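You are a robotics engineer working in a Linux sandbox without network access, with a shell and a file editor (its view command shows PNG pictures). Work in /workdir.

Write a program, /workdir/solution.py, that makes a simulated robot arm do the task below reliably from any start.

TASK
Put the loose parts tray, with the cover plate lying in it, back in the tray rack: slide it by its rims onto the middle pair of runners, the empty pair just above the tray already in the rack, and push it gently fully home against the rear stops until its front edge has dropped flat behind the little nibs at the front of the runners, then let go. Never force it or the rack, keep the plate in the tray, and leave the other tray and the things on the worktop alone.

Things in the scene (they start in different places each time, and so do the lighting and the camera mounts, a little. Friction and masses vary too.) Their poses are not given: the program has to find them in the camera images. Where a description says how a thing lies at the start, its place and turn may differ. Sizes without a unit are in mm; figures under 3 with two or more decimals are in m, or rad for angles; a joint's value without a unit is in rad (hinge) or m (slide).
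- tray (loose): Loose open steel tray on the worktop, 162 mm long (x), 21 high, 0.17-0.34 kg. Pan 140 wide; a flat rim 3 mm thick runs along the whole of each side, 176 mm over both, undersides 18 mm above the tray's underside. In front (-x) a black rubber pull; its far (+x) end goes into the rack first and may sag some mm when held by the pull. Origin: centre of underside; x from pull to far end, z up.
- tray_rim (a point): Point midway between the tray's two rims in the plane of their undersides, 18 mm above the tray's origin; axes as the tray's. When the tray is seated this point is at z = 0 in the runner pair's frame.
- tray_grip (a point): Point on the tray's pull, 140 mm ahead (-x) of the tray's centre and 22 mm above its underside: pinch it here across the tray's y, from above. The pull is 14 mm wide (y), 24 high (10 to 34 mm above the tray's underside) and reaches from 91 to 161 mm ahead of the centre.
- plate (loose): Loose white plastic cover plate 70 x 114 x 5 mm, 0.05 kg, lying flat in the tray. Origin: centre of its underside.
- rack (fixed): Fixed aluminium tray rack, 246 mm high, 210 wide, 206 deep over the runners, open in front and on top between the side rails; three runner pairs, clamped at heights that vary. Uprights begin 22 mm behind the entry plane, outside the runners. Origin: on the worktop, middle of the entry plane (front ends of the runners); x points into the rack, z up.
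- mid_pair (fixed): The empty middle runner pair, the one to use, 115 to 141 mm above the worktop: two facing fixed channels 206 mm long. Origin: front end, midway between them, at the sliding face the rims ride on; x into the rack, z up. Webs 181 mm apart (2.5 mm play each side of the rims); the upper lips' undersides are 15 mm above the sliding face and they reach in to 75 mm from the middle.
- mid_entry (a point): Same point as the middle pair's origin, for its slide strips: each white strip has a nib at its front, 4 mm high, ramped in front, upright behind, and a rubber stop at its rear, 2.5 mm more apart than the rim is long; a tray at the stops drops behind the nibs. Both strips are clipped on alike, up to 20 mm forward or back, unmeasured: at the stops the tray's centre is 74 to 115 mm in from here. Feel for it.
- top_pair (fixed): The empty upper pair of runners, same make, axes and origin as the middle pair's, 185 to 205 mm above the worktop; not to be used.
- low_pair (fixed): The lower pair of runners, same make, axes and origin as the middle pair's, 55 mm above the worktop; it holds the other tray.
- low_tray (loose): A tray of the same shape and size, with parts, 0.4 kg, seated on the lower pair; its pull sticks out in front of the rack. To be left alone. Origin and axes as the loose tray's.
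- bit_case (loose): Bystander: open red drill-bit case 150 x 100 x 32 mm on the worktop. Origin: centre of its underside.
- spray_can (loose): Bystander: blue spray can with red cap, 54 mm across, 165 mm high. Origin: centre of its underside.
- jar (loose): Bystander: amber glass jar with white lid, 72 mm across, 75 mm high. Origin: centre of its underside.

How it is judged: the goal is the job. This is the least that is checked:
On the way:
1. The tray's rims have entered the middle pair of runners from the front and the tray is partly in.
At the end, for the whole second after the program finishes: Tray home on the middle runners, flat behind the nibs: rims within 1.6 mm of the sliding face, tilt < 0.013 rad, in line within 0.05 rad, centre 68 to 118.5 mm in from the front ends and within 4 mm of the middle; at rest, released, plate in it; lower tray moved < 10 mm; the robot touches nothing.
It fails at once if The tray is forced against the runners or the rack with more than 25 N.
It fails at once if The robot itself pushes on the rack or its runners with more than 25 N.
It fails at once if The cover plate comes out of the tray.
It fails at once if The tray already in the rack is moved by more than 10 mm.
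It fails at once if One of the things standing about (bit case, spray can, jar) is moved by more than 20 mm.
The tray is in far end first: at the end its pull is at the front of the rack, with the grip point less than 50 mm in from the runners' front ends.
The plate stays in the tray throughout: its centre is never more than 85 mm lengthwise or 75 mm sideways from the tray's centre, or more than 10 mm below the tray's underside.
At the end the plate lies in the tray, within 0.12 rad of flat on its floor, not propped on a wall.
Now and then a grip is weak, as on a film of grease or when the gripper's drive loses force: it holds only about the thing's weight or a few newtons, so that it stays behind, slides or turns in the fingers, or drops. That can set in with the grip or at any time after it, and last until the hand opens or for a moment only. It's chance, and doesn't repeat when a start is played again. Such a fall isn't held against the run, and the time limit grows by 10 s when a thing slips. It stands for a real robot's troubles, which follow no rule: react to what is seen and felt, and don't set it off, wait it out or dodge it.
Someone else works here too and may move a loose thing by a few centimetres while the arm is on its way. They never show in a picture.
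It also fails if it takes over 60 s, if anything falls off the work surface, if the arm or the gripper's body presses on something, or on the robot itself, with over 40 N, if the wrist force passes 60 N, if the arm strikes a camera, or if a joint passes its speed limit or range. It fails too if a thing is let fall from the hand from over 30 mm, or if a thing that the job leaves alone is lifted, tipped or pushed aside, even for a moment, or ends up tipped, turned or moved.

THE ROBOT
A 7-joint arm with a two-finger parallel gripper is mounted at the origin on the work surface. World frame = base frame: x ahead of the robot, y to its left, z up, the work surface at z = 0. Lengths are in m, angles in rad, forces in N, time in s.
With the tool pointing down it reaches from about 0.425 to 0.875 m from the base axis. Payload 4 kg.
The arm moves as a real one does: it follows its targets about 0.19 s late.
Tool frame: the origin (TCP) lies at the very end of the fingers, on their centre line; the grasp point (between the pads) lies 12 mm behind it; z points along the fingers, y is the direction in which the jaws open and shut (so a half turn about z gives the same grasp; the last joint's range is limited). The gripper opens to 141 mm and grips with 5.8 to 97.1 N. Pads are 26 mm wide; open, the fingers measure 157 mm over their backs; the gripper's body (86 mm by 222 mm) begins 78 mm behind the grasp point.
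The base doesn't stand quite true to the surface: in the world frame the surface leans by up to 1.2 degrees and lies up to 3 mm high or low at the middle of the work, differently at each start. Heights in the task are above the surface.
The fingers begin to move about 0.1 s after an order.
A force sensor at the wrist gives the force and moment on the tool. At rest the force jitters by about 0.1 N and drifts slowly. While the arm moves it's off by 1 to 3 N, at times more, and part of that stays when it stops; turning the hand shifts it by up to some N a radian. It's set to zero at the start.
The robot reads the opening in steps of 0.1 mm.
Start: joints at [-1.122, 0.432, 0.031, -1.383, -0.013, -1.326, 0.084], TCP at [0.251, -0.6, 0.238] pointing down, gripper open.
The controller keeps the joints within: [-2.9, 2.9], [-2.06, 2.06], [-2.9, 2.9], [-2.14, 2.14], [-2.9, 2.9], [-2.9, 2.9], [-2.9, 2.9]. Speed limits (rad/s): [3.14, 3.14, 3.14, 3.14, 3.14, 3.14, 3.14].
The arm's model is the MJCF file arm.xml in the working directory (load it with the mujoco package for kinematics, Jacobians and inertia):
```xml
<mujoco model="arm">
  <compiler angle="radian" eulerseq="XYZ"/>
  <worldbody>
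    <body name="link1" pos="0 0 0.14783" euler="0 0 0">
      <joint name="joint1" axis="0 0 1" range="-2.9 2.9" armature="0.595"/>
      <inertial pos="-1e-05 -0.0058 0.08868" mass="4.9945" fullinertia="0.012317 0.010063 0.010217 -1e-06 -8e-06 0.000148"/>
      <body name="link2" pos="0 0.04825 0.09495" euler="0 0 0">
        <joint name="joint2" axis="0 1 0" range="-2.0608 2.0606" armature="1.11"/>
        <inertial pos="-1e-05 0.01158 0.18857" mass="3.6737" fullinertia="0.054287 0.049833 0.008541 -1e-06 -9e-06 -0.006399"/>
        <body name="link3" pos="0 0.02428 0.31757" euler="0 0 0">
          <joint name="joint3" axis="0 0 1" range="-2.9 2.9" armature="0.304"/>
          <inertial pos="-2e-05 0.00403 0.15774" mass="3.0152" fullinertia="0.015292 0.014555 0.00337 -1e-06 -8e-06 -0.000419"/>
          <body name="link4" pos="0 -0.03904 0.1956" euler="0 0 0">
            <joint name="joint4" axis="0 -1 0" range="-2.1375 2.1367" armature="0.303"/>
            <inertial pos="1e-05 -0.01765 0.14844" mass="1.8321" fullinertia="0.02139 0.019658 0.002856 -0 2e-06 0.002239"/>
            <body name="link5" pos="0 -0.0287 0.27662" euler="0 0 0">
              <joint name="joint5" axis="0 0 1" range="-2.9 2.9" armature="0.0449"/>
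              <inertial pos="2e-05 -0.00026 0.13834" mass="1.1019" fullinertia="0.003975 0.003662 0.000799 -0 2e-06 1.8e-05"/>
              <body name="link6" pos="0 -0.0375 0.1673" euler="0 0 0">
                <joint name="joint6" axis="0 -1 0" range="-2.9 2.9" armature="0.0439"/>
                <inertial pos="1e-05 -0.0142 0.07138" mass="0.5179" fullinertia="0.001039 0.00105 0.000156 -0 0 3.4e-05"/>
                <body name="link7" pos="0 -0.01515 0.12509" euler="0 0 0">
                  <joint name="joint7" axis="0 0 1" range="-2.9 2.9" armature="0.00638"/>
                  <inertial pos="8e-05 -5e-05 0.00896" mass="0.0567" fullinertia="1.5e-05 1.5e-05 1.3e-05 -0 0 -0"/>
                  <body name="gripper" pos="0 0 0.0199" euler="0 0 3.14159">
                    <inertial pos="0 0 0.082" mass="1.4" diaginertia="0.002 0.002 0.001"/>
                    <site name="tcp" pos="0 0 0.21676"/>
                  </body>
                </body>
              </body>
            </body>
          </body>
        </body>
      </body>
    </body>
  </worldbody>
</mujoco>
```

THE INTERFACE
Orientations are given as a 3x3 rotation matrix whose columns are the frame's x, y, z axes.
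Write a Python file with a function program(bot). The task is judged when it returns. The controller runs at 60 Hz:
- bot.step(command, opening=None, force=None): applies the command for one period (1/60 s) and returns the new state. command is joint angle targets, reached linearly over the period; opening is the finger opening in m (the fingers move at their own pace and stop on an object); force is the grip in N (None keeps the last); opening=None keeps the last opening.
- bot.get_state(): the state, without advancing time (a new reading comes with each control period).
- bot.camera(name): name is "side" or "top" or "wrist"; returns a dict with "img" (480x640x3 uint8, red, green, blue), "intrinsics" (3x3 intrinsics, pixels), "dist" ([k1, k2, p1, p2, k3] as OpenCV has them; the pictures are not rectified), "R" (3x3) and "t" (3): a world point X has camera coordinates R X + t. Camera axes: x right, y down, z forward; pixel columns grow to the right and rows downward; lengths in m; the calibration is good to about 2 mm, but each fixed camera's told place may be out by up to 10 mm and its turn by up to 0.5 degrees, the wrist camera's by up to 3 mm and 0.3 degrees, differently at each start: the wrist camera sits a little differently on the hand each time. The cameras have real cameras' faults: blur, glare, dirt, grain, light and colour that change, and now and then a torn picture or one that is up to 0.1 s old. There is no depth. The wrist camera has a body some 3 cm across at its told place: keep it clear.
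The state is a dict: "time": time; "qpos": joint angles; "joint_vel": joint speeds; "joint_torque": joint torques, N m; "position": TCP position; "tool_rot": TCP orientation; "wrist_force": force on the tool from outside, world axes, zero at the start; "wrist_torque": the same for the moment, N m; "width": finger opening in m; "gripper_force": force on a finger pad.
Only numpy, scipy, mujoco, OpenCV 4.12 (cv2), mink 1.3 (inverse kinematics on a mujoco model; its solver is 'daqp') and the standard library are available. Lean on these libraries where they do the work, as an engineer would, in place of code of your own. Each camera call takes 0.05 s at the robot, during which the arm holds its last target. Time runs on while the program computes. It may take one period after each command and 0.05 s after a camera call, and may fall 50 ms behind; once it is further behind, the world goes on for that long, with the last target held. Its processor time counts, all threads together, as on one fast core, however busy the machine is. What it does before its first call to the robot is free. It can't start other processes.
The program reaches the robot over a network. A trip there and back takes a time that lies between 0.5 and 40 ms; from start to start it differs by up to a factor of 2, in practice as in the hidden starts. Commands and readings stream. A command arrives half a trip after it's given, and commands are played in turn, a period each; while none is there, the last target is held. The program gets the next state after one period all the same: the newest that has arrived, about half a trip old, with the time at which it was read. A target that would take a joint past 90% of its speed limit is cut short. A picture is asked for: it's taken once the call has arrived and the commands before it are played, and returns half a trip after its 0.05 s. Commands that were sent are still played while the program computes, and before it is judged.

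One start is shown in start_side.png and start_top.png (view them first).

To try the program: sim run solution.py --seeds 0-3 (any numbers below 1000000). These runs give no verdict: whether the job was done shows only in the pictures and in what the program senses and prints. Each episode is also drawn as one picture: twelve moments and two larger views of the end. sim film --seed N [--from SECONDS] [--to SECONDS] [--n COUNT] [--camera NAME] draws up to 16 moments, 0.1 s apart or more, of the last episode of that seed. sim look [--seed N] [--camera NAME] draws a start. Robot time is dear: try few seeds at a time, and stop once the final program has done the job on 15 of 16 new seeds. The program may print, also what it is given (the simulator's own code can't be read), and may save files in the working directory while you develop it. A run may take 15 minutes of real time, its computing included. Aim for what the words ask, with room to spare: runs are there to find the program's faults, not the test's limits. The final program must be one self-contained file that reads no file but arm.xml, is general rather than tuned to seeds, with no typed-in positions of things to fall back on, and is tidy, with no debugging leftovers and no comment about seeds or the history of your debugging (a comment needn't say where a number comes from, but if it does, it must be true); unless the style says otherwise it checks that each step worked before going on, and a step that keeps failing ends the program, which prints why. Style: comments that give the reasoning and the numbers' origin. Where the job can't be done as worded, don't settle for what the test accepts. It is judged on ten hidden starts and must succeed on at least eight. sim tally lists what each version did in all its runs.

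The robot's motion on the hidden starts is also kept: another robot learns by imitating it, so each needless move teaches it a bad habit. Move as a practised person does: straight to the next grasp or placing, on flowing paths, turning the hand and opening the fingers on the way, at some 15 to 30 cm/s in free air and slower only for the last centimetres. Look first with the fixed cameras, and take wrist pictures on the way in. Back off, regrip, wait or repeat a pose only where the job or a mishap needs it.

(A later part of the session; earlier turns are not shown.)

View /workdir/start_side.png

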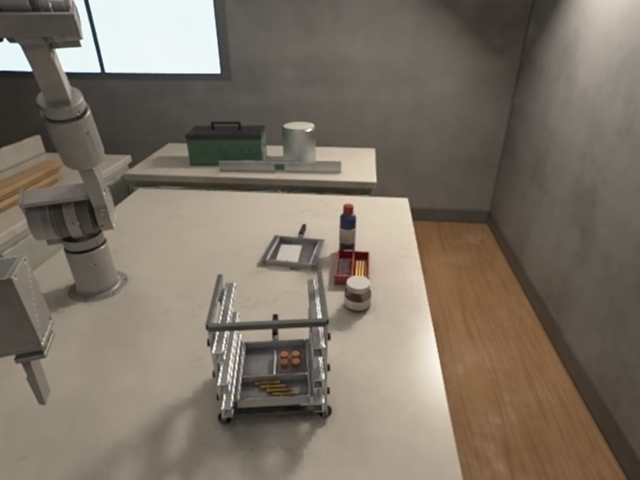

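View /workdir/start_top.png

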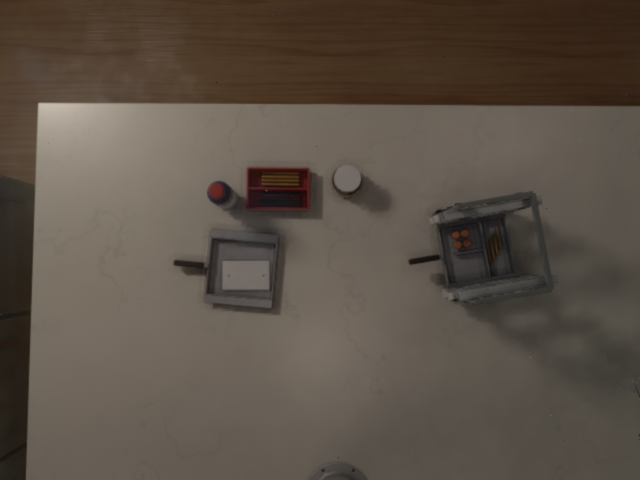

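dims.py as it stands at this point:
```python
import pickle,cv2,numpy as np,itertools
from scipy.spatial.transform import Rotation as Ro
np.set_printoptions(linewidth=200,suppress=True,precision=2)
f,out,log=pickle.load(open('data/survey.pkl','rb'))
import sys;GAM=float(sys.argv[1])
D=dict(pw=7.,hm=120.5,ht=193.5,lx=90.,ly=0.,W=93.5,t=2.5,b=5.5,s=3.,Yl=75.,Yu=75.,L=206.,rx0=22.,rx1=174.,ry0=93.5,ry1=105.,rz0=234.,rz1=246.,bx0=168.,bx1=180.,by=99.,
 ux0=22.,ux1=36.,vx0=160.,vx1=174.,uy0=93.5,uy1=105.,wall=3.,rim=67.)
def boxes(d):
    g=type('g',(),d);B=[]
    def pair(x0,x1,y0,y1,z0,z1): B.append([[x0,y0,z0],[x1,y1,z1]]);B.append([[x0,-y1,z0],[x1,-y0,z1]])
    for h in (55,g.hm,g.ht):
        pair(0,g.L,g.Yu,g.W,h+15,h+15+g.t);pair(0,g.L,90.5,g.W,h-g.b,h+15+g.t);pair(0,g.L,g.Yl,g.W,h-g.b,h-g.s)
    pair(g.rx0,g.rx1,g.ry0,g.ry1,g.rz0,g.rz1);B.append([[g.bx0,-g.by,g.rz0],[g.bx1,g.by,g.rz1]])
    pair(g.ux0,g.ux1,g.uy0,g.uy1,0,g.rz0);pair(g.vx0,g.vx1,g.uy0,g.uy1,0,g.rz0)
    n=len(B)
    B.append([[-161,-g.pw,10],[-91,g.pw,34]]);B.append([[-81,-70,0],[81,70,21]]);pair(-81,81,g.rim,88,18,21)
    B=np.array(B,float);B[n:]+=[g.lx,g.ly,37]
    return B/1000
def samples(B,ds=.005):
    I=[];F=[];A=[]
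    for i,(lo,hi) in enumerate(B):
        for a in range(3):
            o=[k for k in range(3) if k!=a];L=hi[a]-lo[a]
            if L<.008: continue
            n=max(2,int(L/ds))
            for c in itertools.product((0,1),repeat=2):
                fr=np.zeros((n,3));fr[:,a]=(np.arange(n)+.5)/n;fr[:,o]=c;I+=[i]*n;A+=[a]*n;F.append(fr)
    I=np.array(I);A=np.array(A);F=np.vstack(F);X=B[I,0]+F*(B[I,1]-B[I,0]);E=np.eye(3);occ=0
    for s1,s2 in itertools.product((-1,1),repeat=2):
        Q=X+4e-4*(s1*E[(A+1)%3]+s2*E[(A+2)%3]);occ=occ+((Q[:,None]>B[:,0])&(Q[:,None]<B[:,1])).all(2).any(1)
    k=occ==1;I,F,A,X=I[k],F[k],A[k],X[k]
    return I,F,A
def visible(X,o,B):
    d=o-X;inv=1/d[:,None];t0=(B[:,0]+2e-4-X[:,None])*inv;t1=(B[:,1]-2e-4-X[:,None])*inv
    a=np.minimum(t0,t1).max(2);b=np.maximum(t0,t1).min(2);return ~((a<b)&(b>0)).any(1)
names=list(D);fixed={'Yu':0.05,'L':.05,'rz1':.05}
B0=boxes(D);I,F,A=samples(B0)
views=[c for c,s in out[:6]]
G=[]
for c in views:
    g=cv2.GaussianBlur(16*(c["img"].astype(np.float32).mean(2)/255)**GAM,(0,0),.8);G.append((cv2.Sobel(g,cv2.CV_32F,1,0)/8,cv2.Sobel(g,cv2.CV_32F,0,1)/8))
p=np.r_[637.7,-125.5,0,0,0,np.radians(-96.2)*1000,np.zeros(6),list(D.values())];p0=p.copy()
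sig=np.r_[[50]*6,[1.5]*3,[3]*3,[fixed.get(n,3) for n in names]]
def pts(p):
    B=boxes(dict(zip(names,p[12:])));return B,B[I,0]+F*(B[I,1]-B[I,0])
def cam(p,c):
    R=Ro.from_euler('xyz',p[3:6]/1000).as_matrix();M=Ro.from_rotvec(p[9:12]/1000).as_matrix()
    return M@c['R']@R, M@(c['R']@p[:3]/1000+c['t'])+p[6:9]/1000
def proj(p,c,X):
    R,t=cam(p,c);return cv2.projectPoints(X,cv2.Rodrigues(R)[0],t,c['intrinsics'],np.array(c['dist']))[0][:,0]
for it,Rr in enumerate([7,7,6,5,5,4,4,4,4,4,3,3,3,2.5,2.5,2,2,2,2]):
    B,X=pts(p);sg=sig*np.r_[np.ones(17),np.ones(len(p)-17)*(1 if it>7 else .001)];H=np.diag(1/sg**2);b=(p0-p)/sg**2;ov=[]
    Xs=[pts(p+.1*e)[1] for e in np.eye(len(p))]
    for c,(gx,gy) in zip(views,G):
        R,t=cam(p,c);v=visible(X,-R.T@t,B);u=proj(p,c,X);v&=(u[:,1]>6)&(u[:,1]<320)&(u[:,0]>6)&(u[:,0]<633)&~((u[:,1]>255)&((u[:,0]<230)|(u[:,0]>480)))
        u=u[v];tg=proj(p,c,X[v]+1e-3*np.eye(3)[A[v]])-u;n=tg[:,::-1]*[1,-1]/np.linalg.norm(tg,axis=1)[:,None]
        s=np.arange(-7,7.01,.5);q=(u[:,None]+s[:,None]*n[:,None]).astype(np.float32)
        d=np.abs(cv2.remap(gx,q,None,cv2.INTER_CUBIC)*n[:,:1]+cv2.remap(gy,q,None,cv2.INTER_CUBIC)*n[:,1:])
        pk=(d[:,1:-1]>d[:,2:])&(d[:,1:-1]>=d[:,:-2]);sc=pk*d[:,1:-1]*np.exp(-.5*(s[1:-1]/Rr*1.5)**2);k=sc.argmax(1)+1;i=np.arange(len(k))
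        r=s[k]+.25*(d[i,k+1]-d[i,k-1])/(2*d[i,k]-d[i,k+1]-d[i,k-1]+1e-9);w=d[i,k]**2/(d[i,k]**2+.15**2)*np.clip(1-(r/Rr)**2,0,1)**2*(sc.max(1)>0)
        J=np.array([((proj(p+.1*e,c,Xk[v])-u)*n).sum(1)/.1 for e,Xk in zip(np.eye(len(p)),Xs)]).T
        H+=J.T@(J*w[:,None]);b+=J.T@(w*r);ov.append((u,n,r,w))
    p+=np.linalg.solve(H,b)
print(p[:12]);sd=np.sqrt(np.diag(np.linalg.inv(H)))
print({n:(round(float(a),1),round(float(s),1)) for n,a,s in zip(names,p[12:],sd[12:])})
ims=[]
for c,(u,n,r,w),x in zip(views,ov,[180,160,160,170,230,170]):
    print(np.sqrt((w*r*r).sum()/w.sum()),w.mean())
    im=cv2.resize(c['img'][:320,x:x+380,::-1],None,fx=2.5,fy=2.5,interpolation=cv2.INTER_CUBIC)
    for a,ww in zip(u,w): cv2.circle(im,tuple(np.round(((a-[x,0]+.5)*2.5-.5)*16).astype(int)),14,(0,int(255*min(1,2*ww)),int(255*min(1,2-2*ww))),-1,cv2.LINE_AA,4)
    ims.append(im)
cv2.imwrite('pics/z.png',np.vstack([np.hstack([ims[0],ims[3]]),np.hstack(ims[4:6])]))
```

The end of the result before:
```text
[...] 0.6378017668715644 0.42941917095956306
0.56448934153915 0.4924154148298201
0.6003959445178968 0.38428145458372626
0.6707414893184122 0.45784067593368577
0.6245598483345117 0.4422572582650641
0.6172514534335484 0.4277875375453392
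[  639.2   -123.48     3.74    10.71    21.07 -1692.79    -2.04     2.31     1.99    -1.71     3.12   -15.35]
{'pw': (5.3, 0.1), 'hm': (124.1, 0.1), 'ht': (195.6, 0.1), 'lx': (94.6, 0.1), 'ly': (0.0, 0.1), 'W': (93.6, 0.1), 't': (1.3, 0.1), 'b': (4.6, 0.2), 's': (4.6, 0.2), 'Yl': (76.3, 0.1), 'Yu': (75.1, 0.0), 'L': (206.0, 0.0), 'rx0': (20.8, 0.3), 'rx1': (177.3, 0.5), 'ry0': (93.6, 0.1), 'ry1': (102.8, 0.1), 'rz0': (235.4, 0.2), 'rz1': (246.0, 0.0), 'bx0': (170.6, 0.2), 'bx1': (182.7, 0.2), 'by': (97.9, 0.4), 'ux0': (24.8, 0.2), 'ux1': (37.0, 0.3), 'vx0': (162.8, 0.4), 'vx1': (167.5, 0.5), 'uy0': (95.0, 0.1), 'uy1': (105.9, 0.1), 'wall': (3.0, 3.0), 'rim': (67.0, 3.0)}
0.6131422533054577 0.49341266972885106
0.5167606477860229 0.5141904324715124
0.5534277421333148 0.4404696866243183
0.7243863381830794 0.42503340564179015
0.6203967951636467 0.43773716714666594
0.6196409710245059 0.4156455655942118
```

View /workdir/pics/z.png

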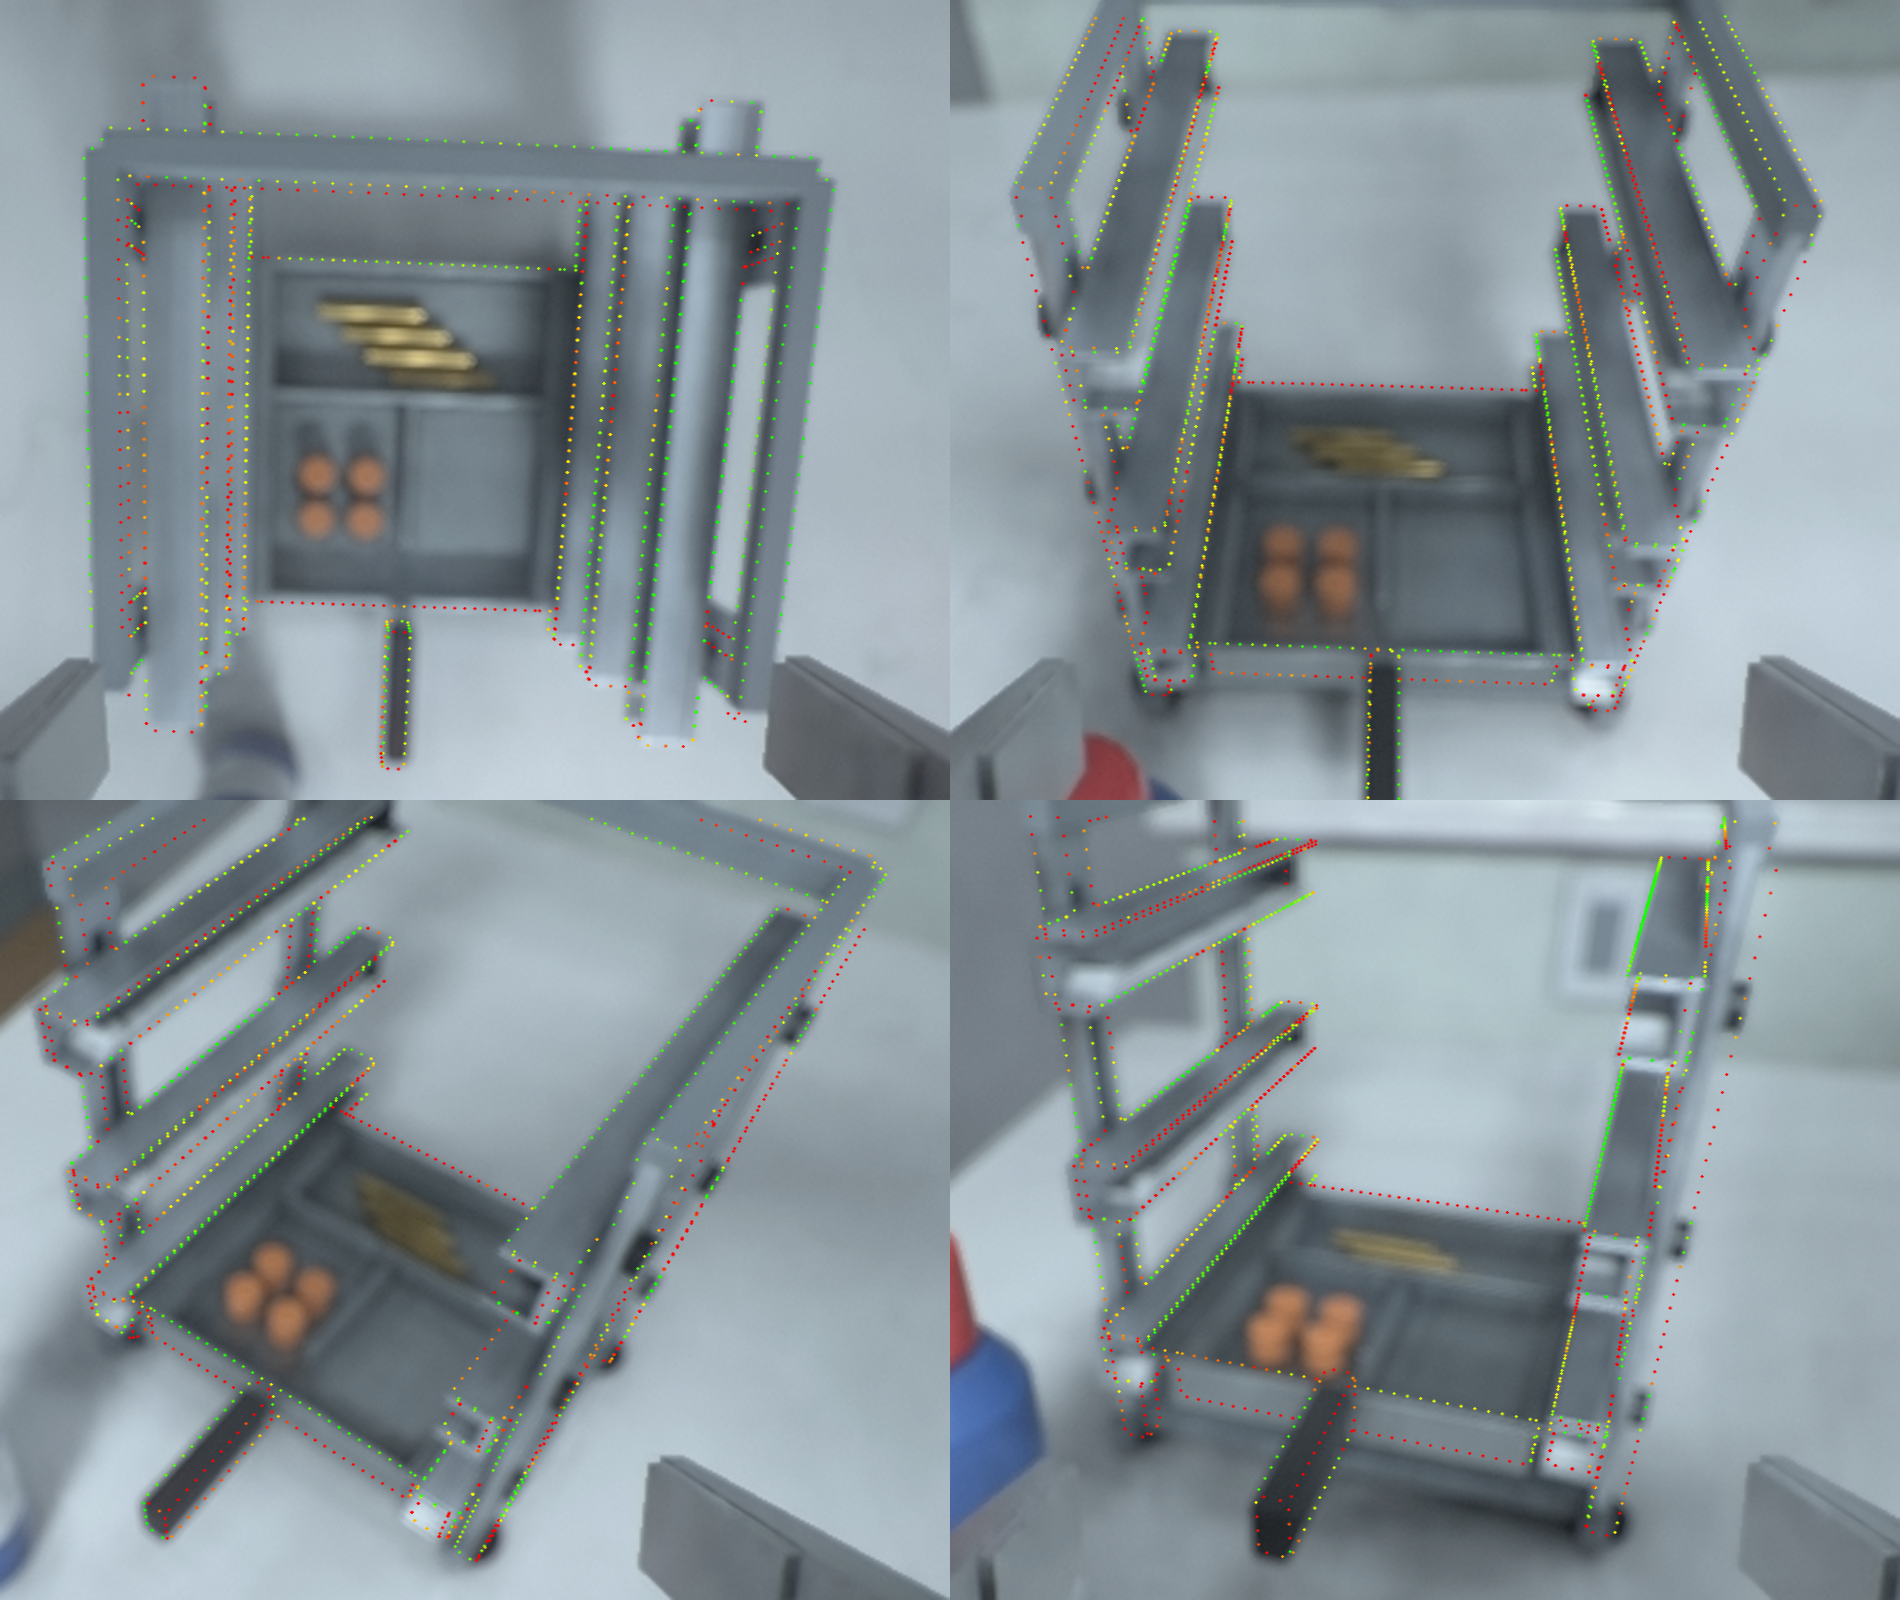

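```bash
cd /workdir; python - <<'E'
import cv2,numpy as np
im=cv2.imread('pics/part_0_7.png')
a=cv2.resize(im[0:300,810:1150],None,fx=3,fy=3,interpolation=cv2.INTER_CUBIC);b=cv2.resize(im[450:750,160:500],None,fx=3,fy=3,interpolation=cv2.INTER_CUBIC)
cv2.imwrite('pics/z2.png',np.hstack([a,b]))
E
python - <<'E'
s=open('/workdir/dims.py').read()
s=s.replace("hm=120.5,ht=193.5,lx=90.","hm=124,ht=195.5,lx=94.").replace("t=2.5,b=5.5,s=3.","t=2.,b=5.,s=3.").replace("rx0=22.,rx1=174.,ry0=93.5,ry1=105.,rz0=234.","rx0=21.,rx1=177.,ry0=93.,ry1=103.5,rz0=235.").replace("bx0=168.,bx1=180.,by=99.","bx0=171.,bx1=183.,by=98.").replace("ux0=22.,ux1=36.,vx0=160.,vx1=174.,uy0=93.5,uy1=105.","ux0=22.,ux1=38.,vx0=160.,vx1=176.,uy0=93.5,uy1=101.5").replace("637.7,-125.5,0,0,0,np.radians(-96.2)*1000,np.zeros(6)","639,-123.5,3,10,20,-1692,-2,2,2,-2,3,-14").replace("p0=p.copy()","p0=p.copy();p0[6:12]=0").replace("[7,7,6,5,5,4,4,4,4,4,","[4,4,3,3,3,3,3,3,3,3,")
s=s.replace("ov.append((u,n,r,w))","ov.append((u,n,r,w));Jc=J[:,9:12];PV.append(np.linalg.solve(Jc.T@(Jc*w[:,None]),Jc.T@(w*r)))").replace("ov=[]","ov=[];PV=[]").replace("print(p[:12])","print(np.array(PV));print(p[:12])").replace("[3]*3,[fixed","[10]*3,[fixed")
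open('/workdir/dims.py','w').write(s)
E
python dims.py 1.5
```

View /workdir/pics/z2.png

View /workdir/pics/z.png

```text
[[-0.07  0.6   0.05]
 [ 0.51  0.55 -0.53]
 [ 0.4   0.12  0.45]
 [-0.23 -0.85  0.2 ]
 [-0.34 -0.3  -0.44]
 [-0.34 -0.65  0.99]]
[  639.94  -122.71     6.14    10.8     21.71 -1691.28    -1.63     2.97     4.01    -2.85     3.68   -13.65]
{'pw': (5.7, 0.1), 'hm': (124.0, 0.1), 'ht': (195.5, 0.1), 'lx': (92.6, 0.2), 'ly': (0.1, 0.1), 'W': (93.7, 0.1), 't': (1.3, 0.1), 'b': (4.7, 0.1), 's': (4.7, 0.1), 'Yl': (76.1, 0.1), 'Yu': (75.2, 0.0), 'L': (206.0, 0.0), 'rx0': (21.5, 0.3), 'rx1': (179.5, 0.5), 'ry0': (93.7, 0.1), 'ry1': (102.7, 0.1), 'rz0': (234.8, 0.2), 'rz1': (246.0, 0.0), 'bx0': (172.6, 0.2), 'bx1': (184.8, 0.2), 'by': (97.8, 0.5), 'ux0': (22.8, 0.2), 'ux1': (37.1, 0.3), 'vx0': (165.3, 0.3), 'vx1': (172.2, 0.6), 'uy0': (95.4, 0.1), 'uy1': (101.9, 0.1), 'wall': (3.0, 3.0), 'rim': (67.0, 3.0)}
0.636729458179957 0.47576958531635377
0.5367693543169063 0.5210521298781118
0.5561628530937053 0.45504812420084795
0.6742463136188939 0.4719285380185249
0.6494385875489108 0.4389986986468029
0.5878071494585663 0.4520542972222695
```

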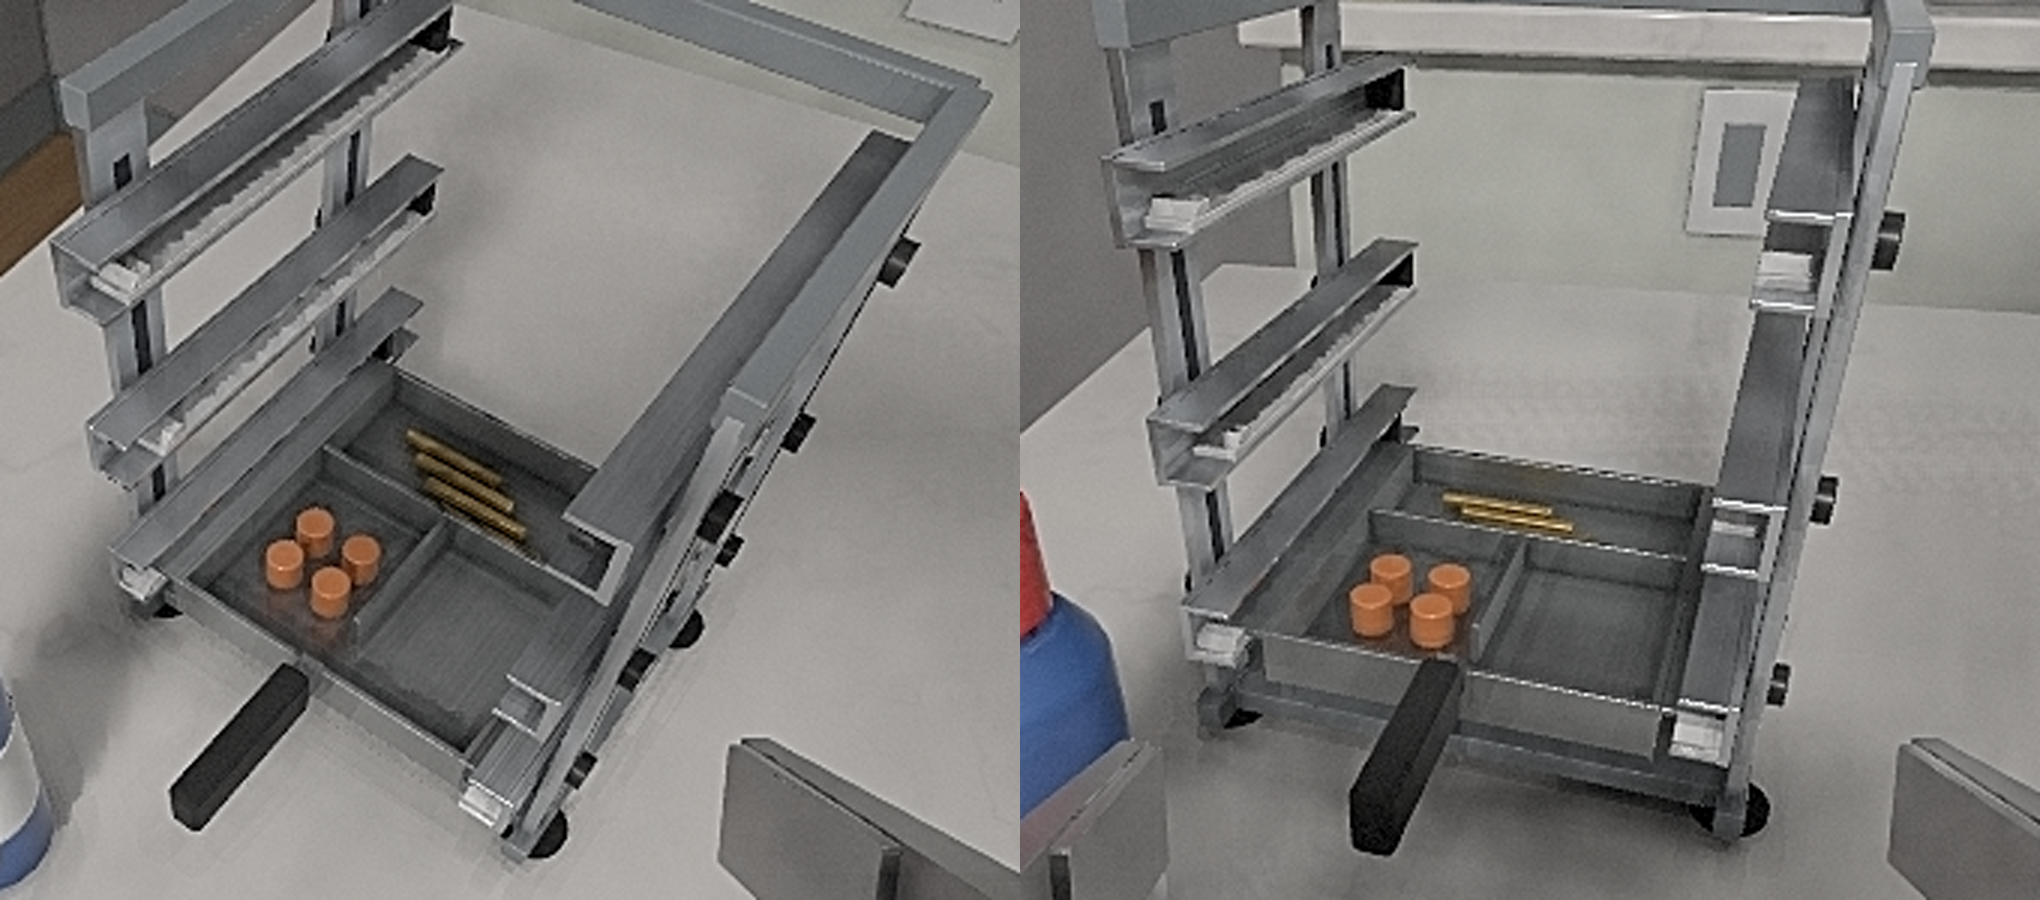

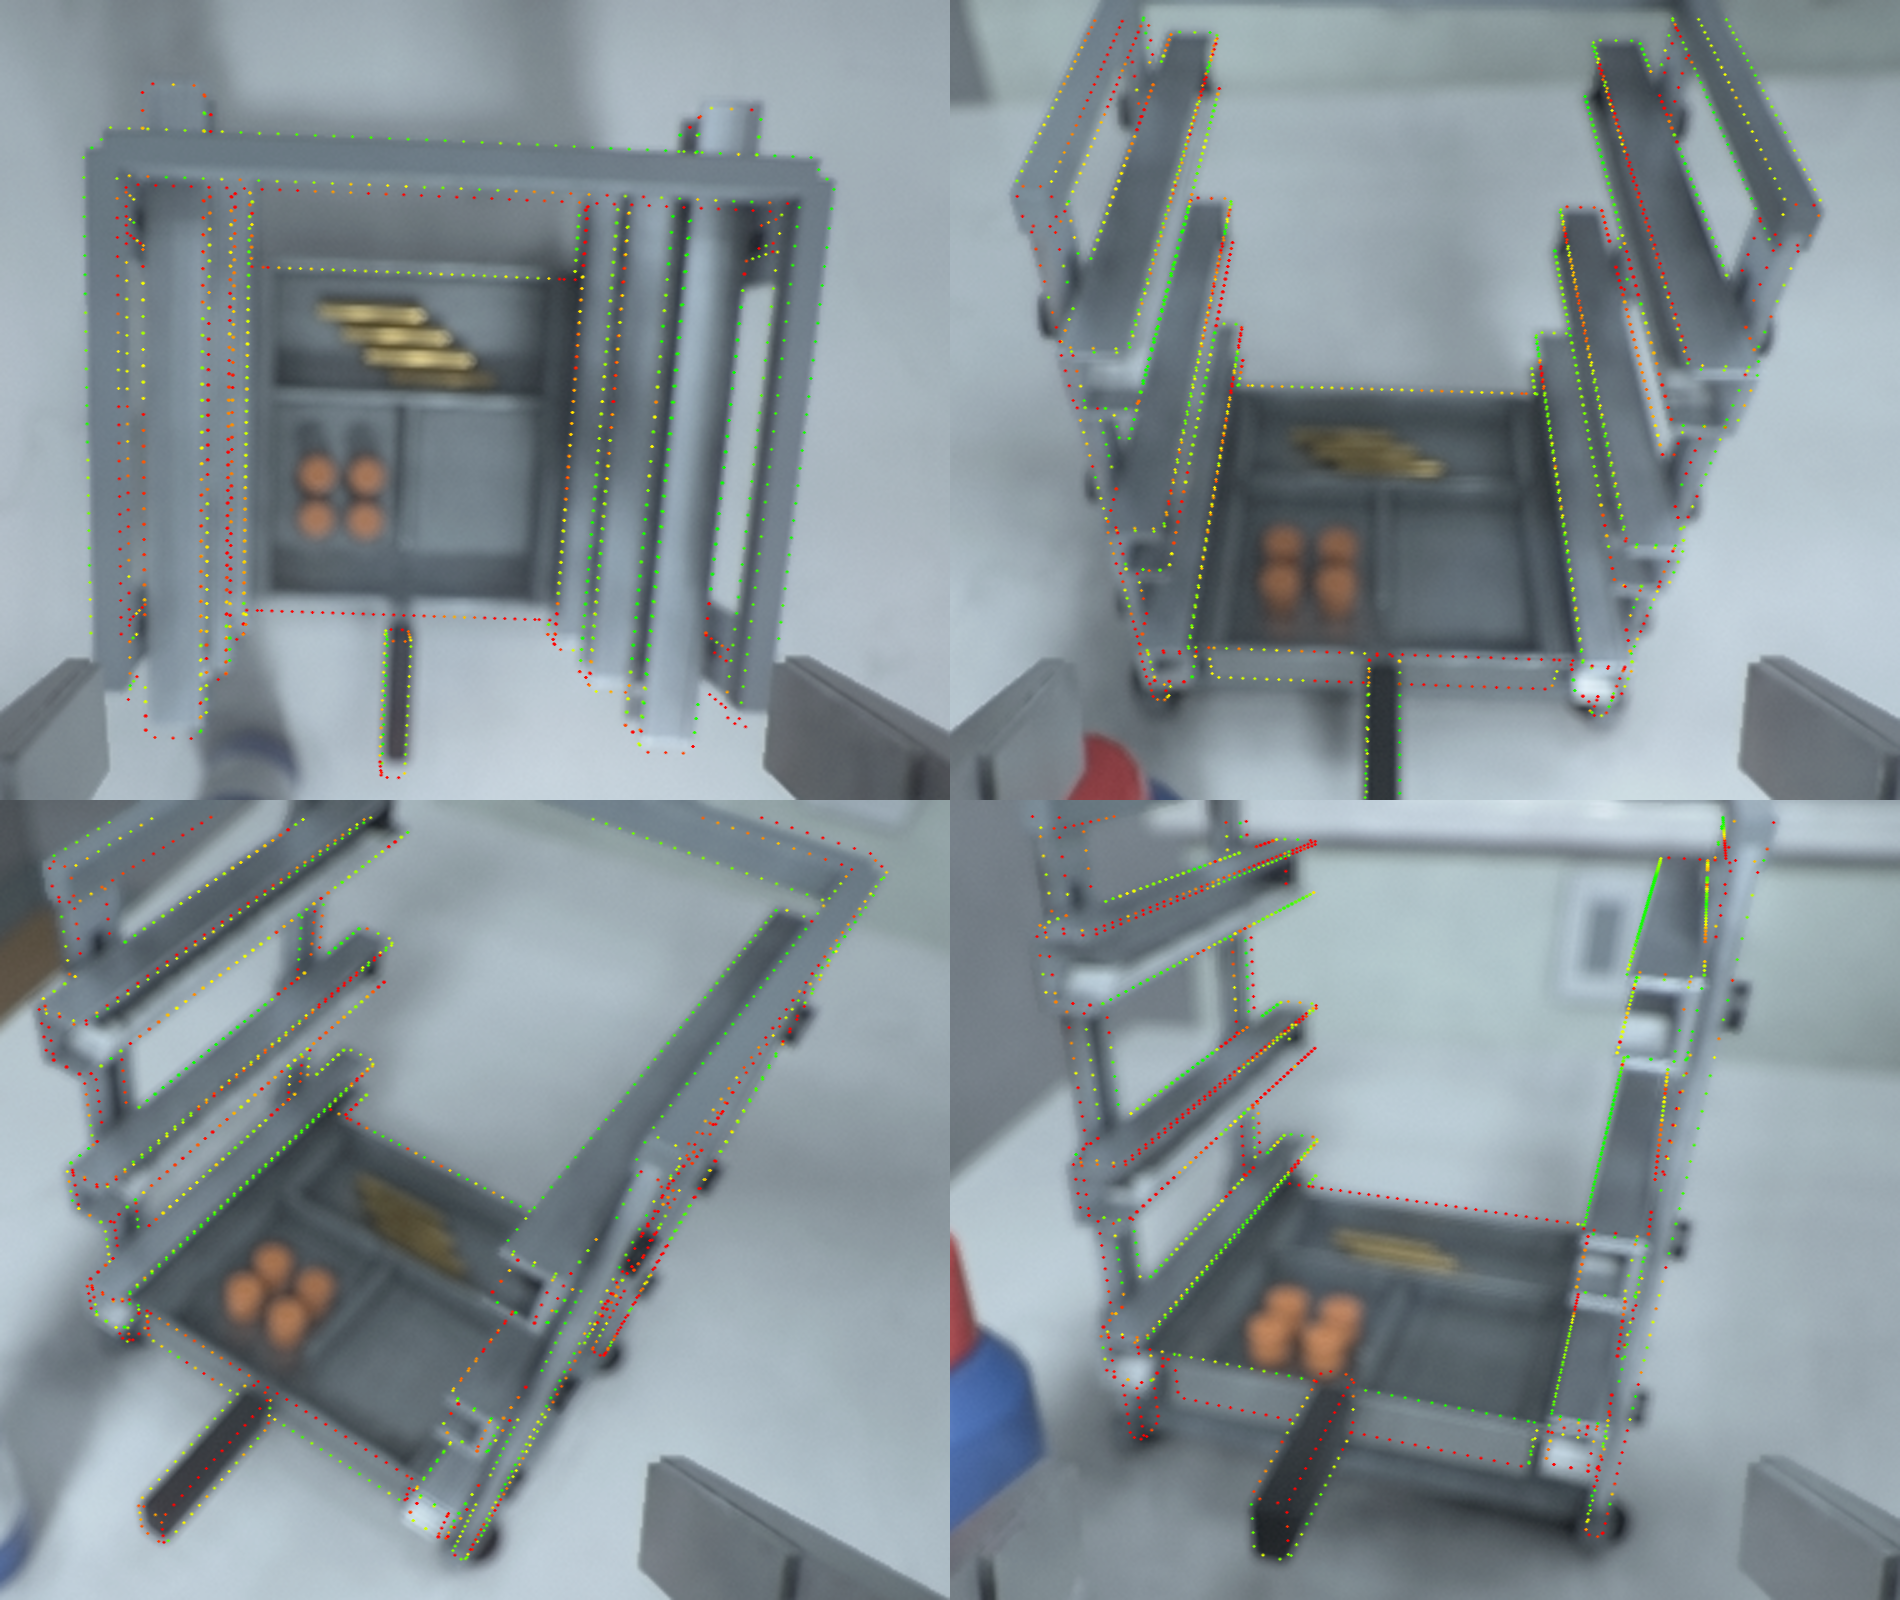

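```bash
cd /workdir; python - <<'E'
s=open('/workdir/dims.py').read()
s=s.replace("list(D.values())];p0","list(D.values()),np.zeros(36)];p0").replace("for n in names]]","for n in names],np.tile([5,5,5,15,15,15],6)]")
s=s.replace("    return M@c['R']@R, M@(c['R']@p[:3]/1000+c['t'])+p[6:9]/1000","    e=p[-36:].reshape(6,6)[c['i']];M=Ro.from_rotvec((p[9:12]+e[3:])/1000).as_matrix()\n    return M@c['R']@R, M@(c['R']@p[:3]/1000+c['t'])+(p[6:9]+e[:3])/1000").replace("G=[]","G=[]\nfor i,c in enumerate(views): c['i']=i")
s=s.replace("np.ones(len(p)-17)*(1 if it>7 else .001)","np.ones(len(p)-17-36)*(1 if it>7 else .001),np.ones(36)").replace("print(np.array(PV));","print(p[-36:].reshape(6,6)+p[6:12]);")
s=s.replace("[4,4,3,3,3,3,3,3,3,3,","[6,6,5,5,4,4,4,3,3,3,3,3,3,3,3,").replace("fixed={","fixed={'uy0':.05,'ux0':.05,")
open('/workdir/dims2.py','w').write(s)
E
python dims2.py 1.5
```

View /workdir/pics/z.png

```text
[[  0.32   2.78   0.2    4.94   7.03  -7.32]
 [  0.3   -1.41   0.02   0.14   4.91  -7.56]
 [ -0.37  -4.23  -1.52 -14.47   4.42  -4.05]
 [ -0.69  -2.04   0.39  -5.34   4.94  -7.68]
 [ -1.19   3.19   1.08   4.22   6.98  -5.87]
 [ -1.31   2.28  -0.41  -0.96   3.4   -4.08]]
[  641.88  -120.38     0.89     8.59    18.48 -1684.72    -0.17     0.03    -0.01    -1.39     3.84    -4.43]
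{'pw': (5.7, 0.1), 'hm': (123.9, 0.1), 'ht': (195.6, 0.1), 'lx': (95.8, 0.1), 'ly': (0.2, 0.1), 'W': (93.6, 0.1), 't': (1.3, 0.1), 'b': (3.8, 0.1), 's': (3.9, 0.1), 'Yl': (75.5, 0.1), 'Yu': (75.2, 0.0), 'L': (206.0, 0.0), 'rx0': (21.2, 0.2), 'rx1': (179.7, 0.5), 'ry0': (93.6, 0.1), 'ry1': (102.8, 0.1), 'rz0': (235.4, 0.1), 'rz1': (246.0, 0.0), 'bx0': (173.0, 0.3), 'bx1': (184.9, 0.3), 'by': (97.8, 0.4), 'ux0': (22.0, 0.0), 'ux1': (37.5, 0.3), 'vx0': (166.9, 0.4), 'vx1': (168.0, 0.5), 'uy0': (93.5, 0.0), 'uy1': (101.5, 0.1), 'wall': (3.0, 3.0), 'rim': (67.0, 3.0)}
0.45239701907956953 0.5709880056654777
0.5137045533450744 0.544047211686656
0.5625458392770962 0.46024961124946867
0.5612213823446864 0.5650432641667555
0.6518974711895897 0.4491765442763916
0.5870639699805208 0.5075499475851384
```

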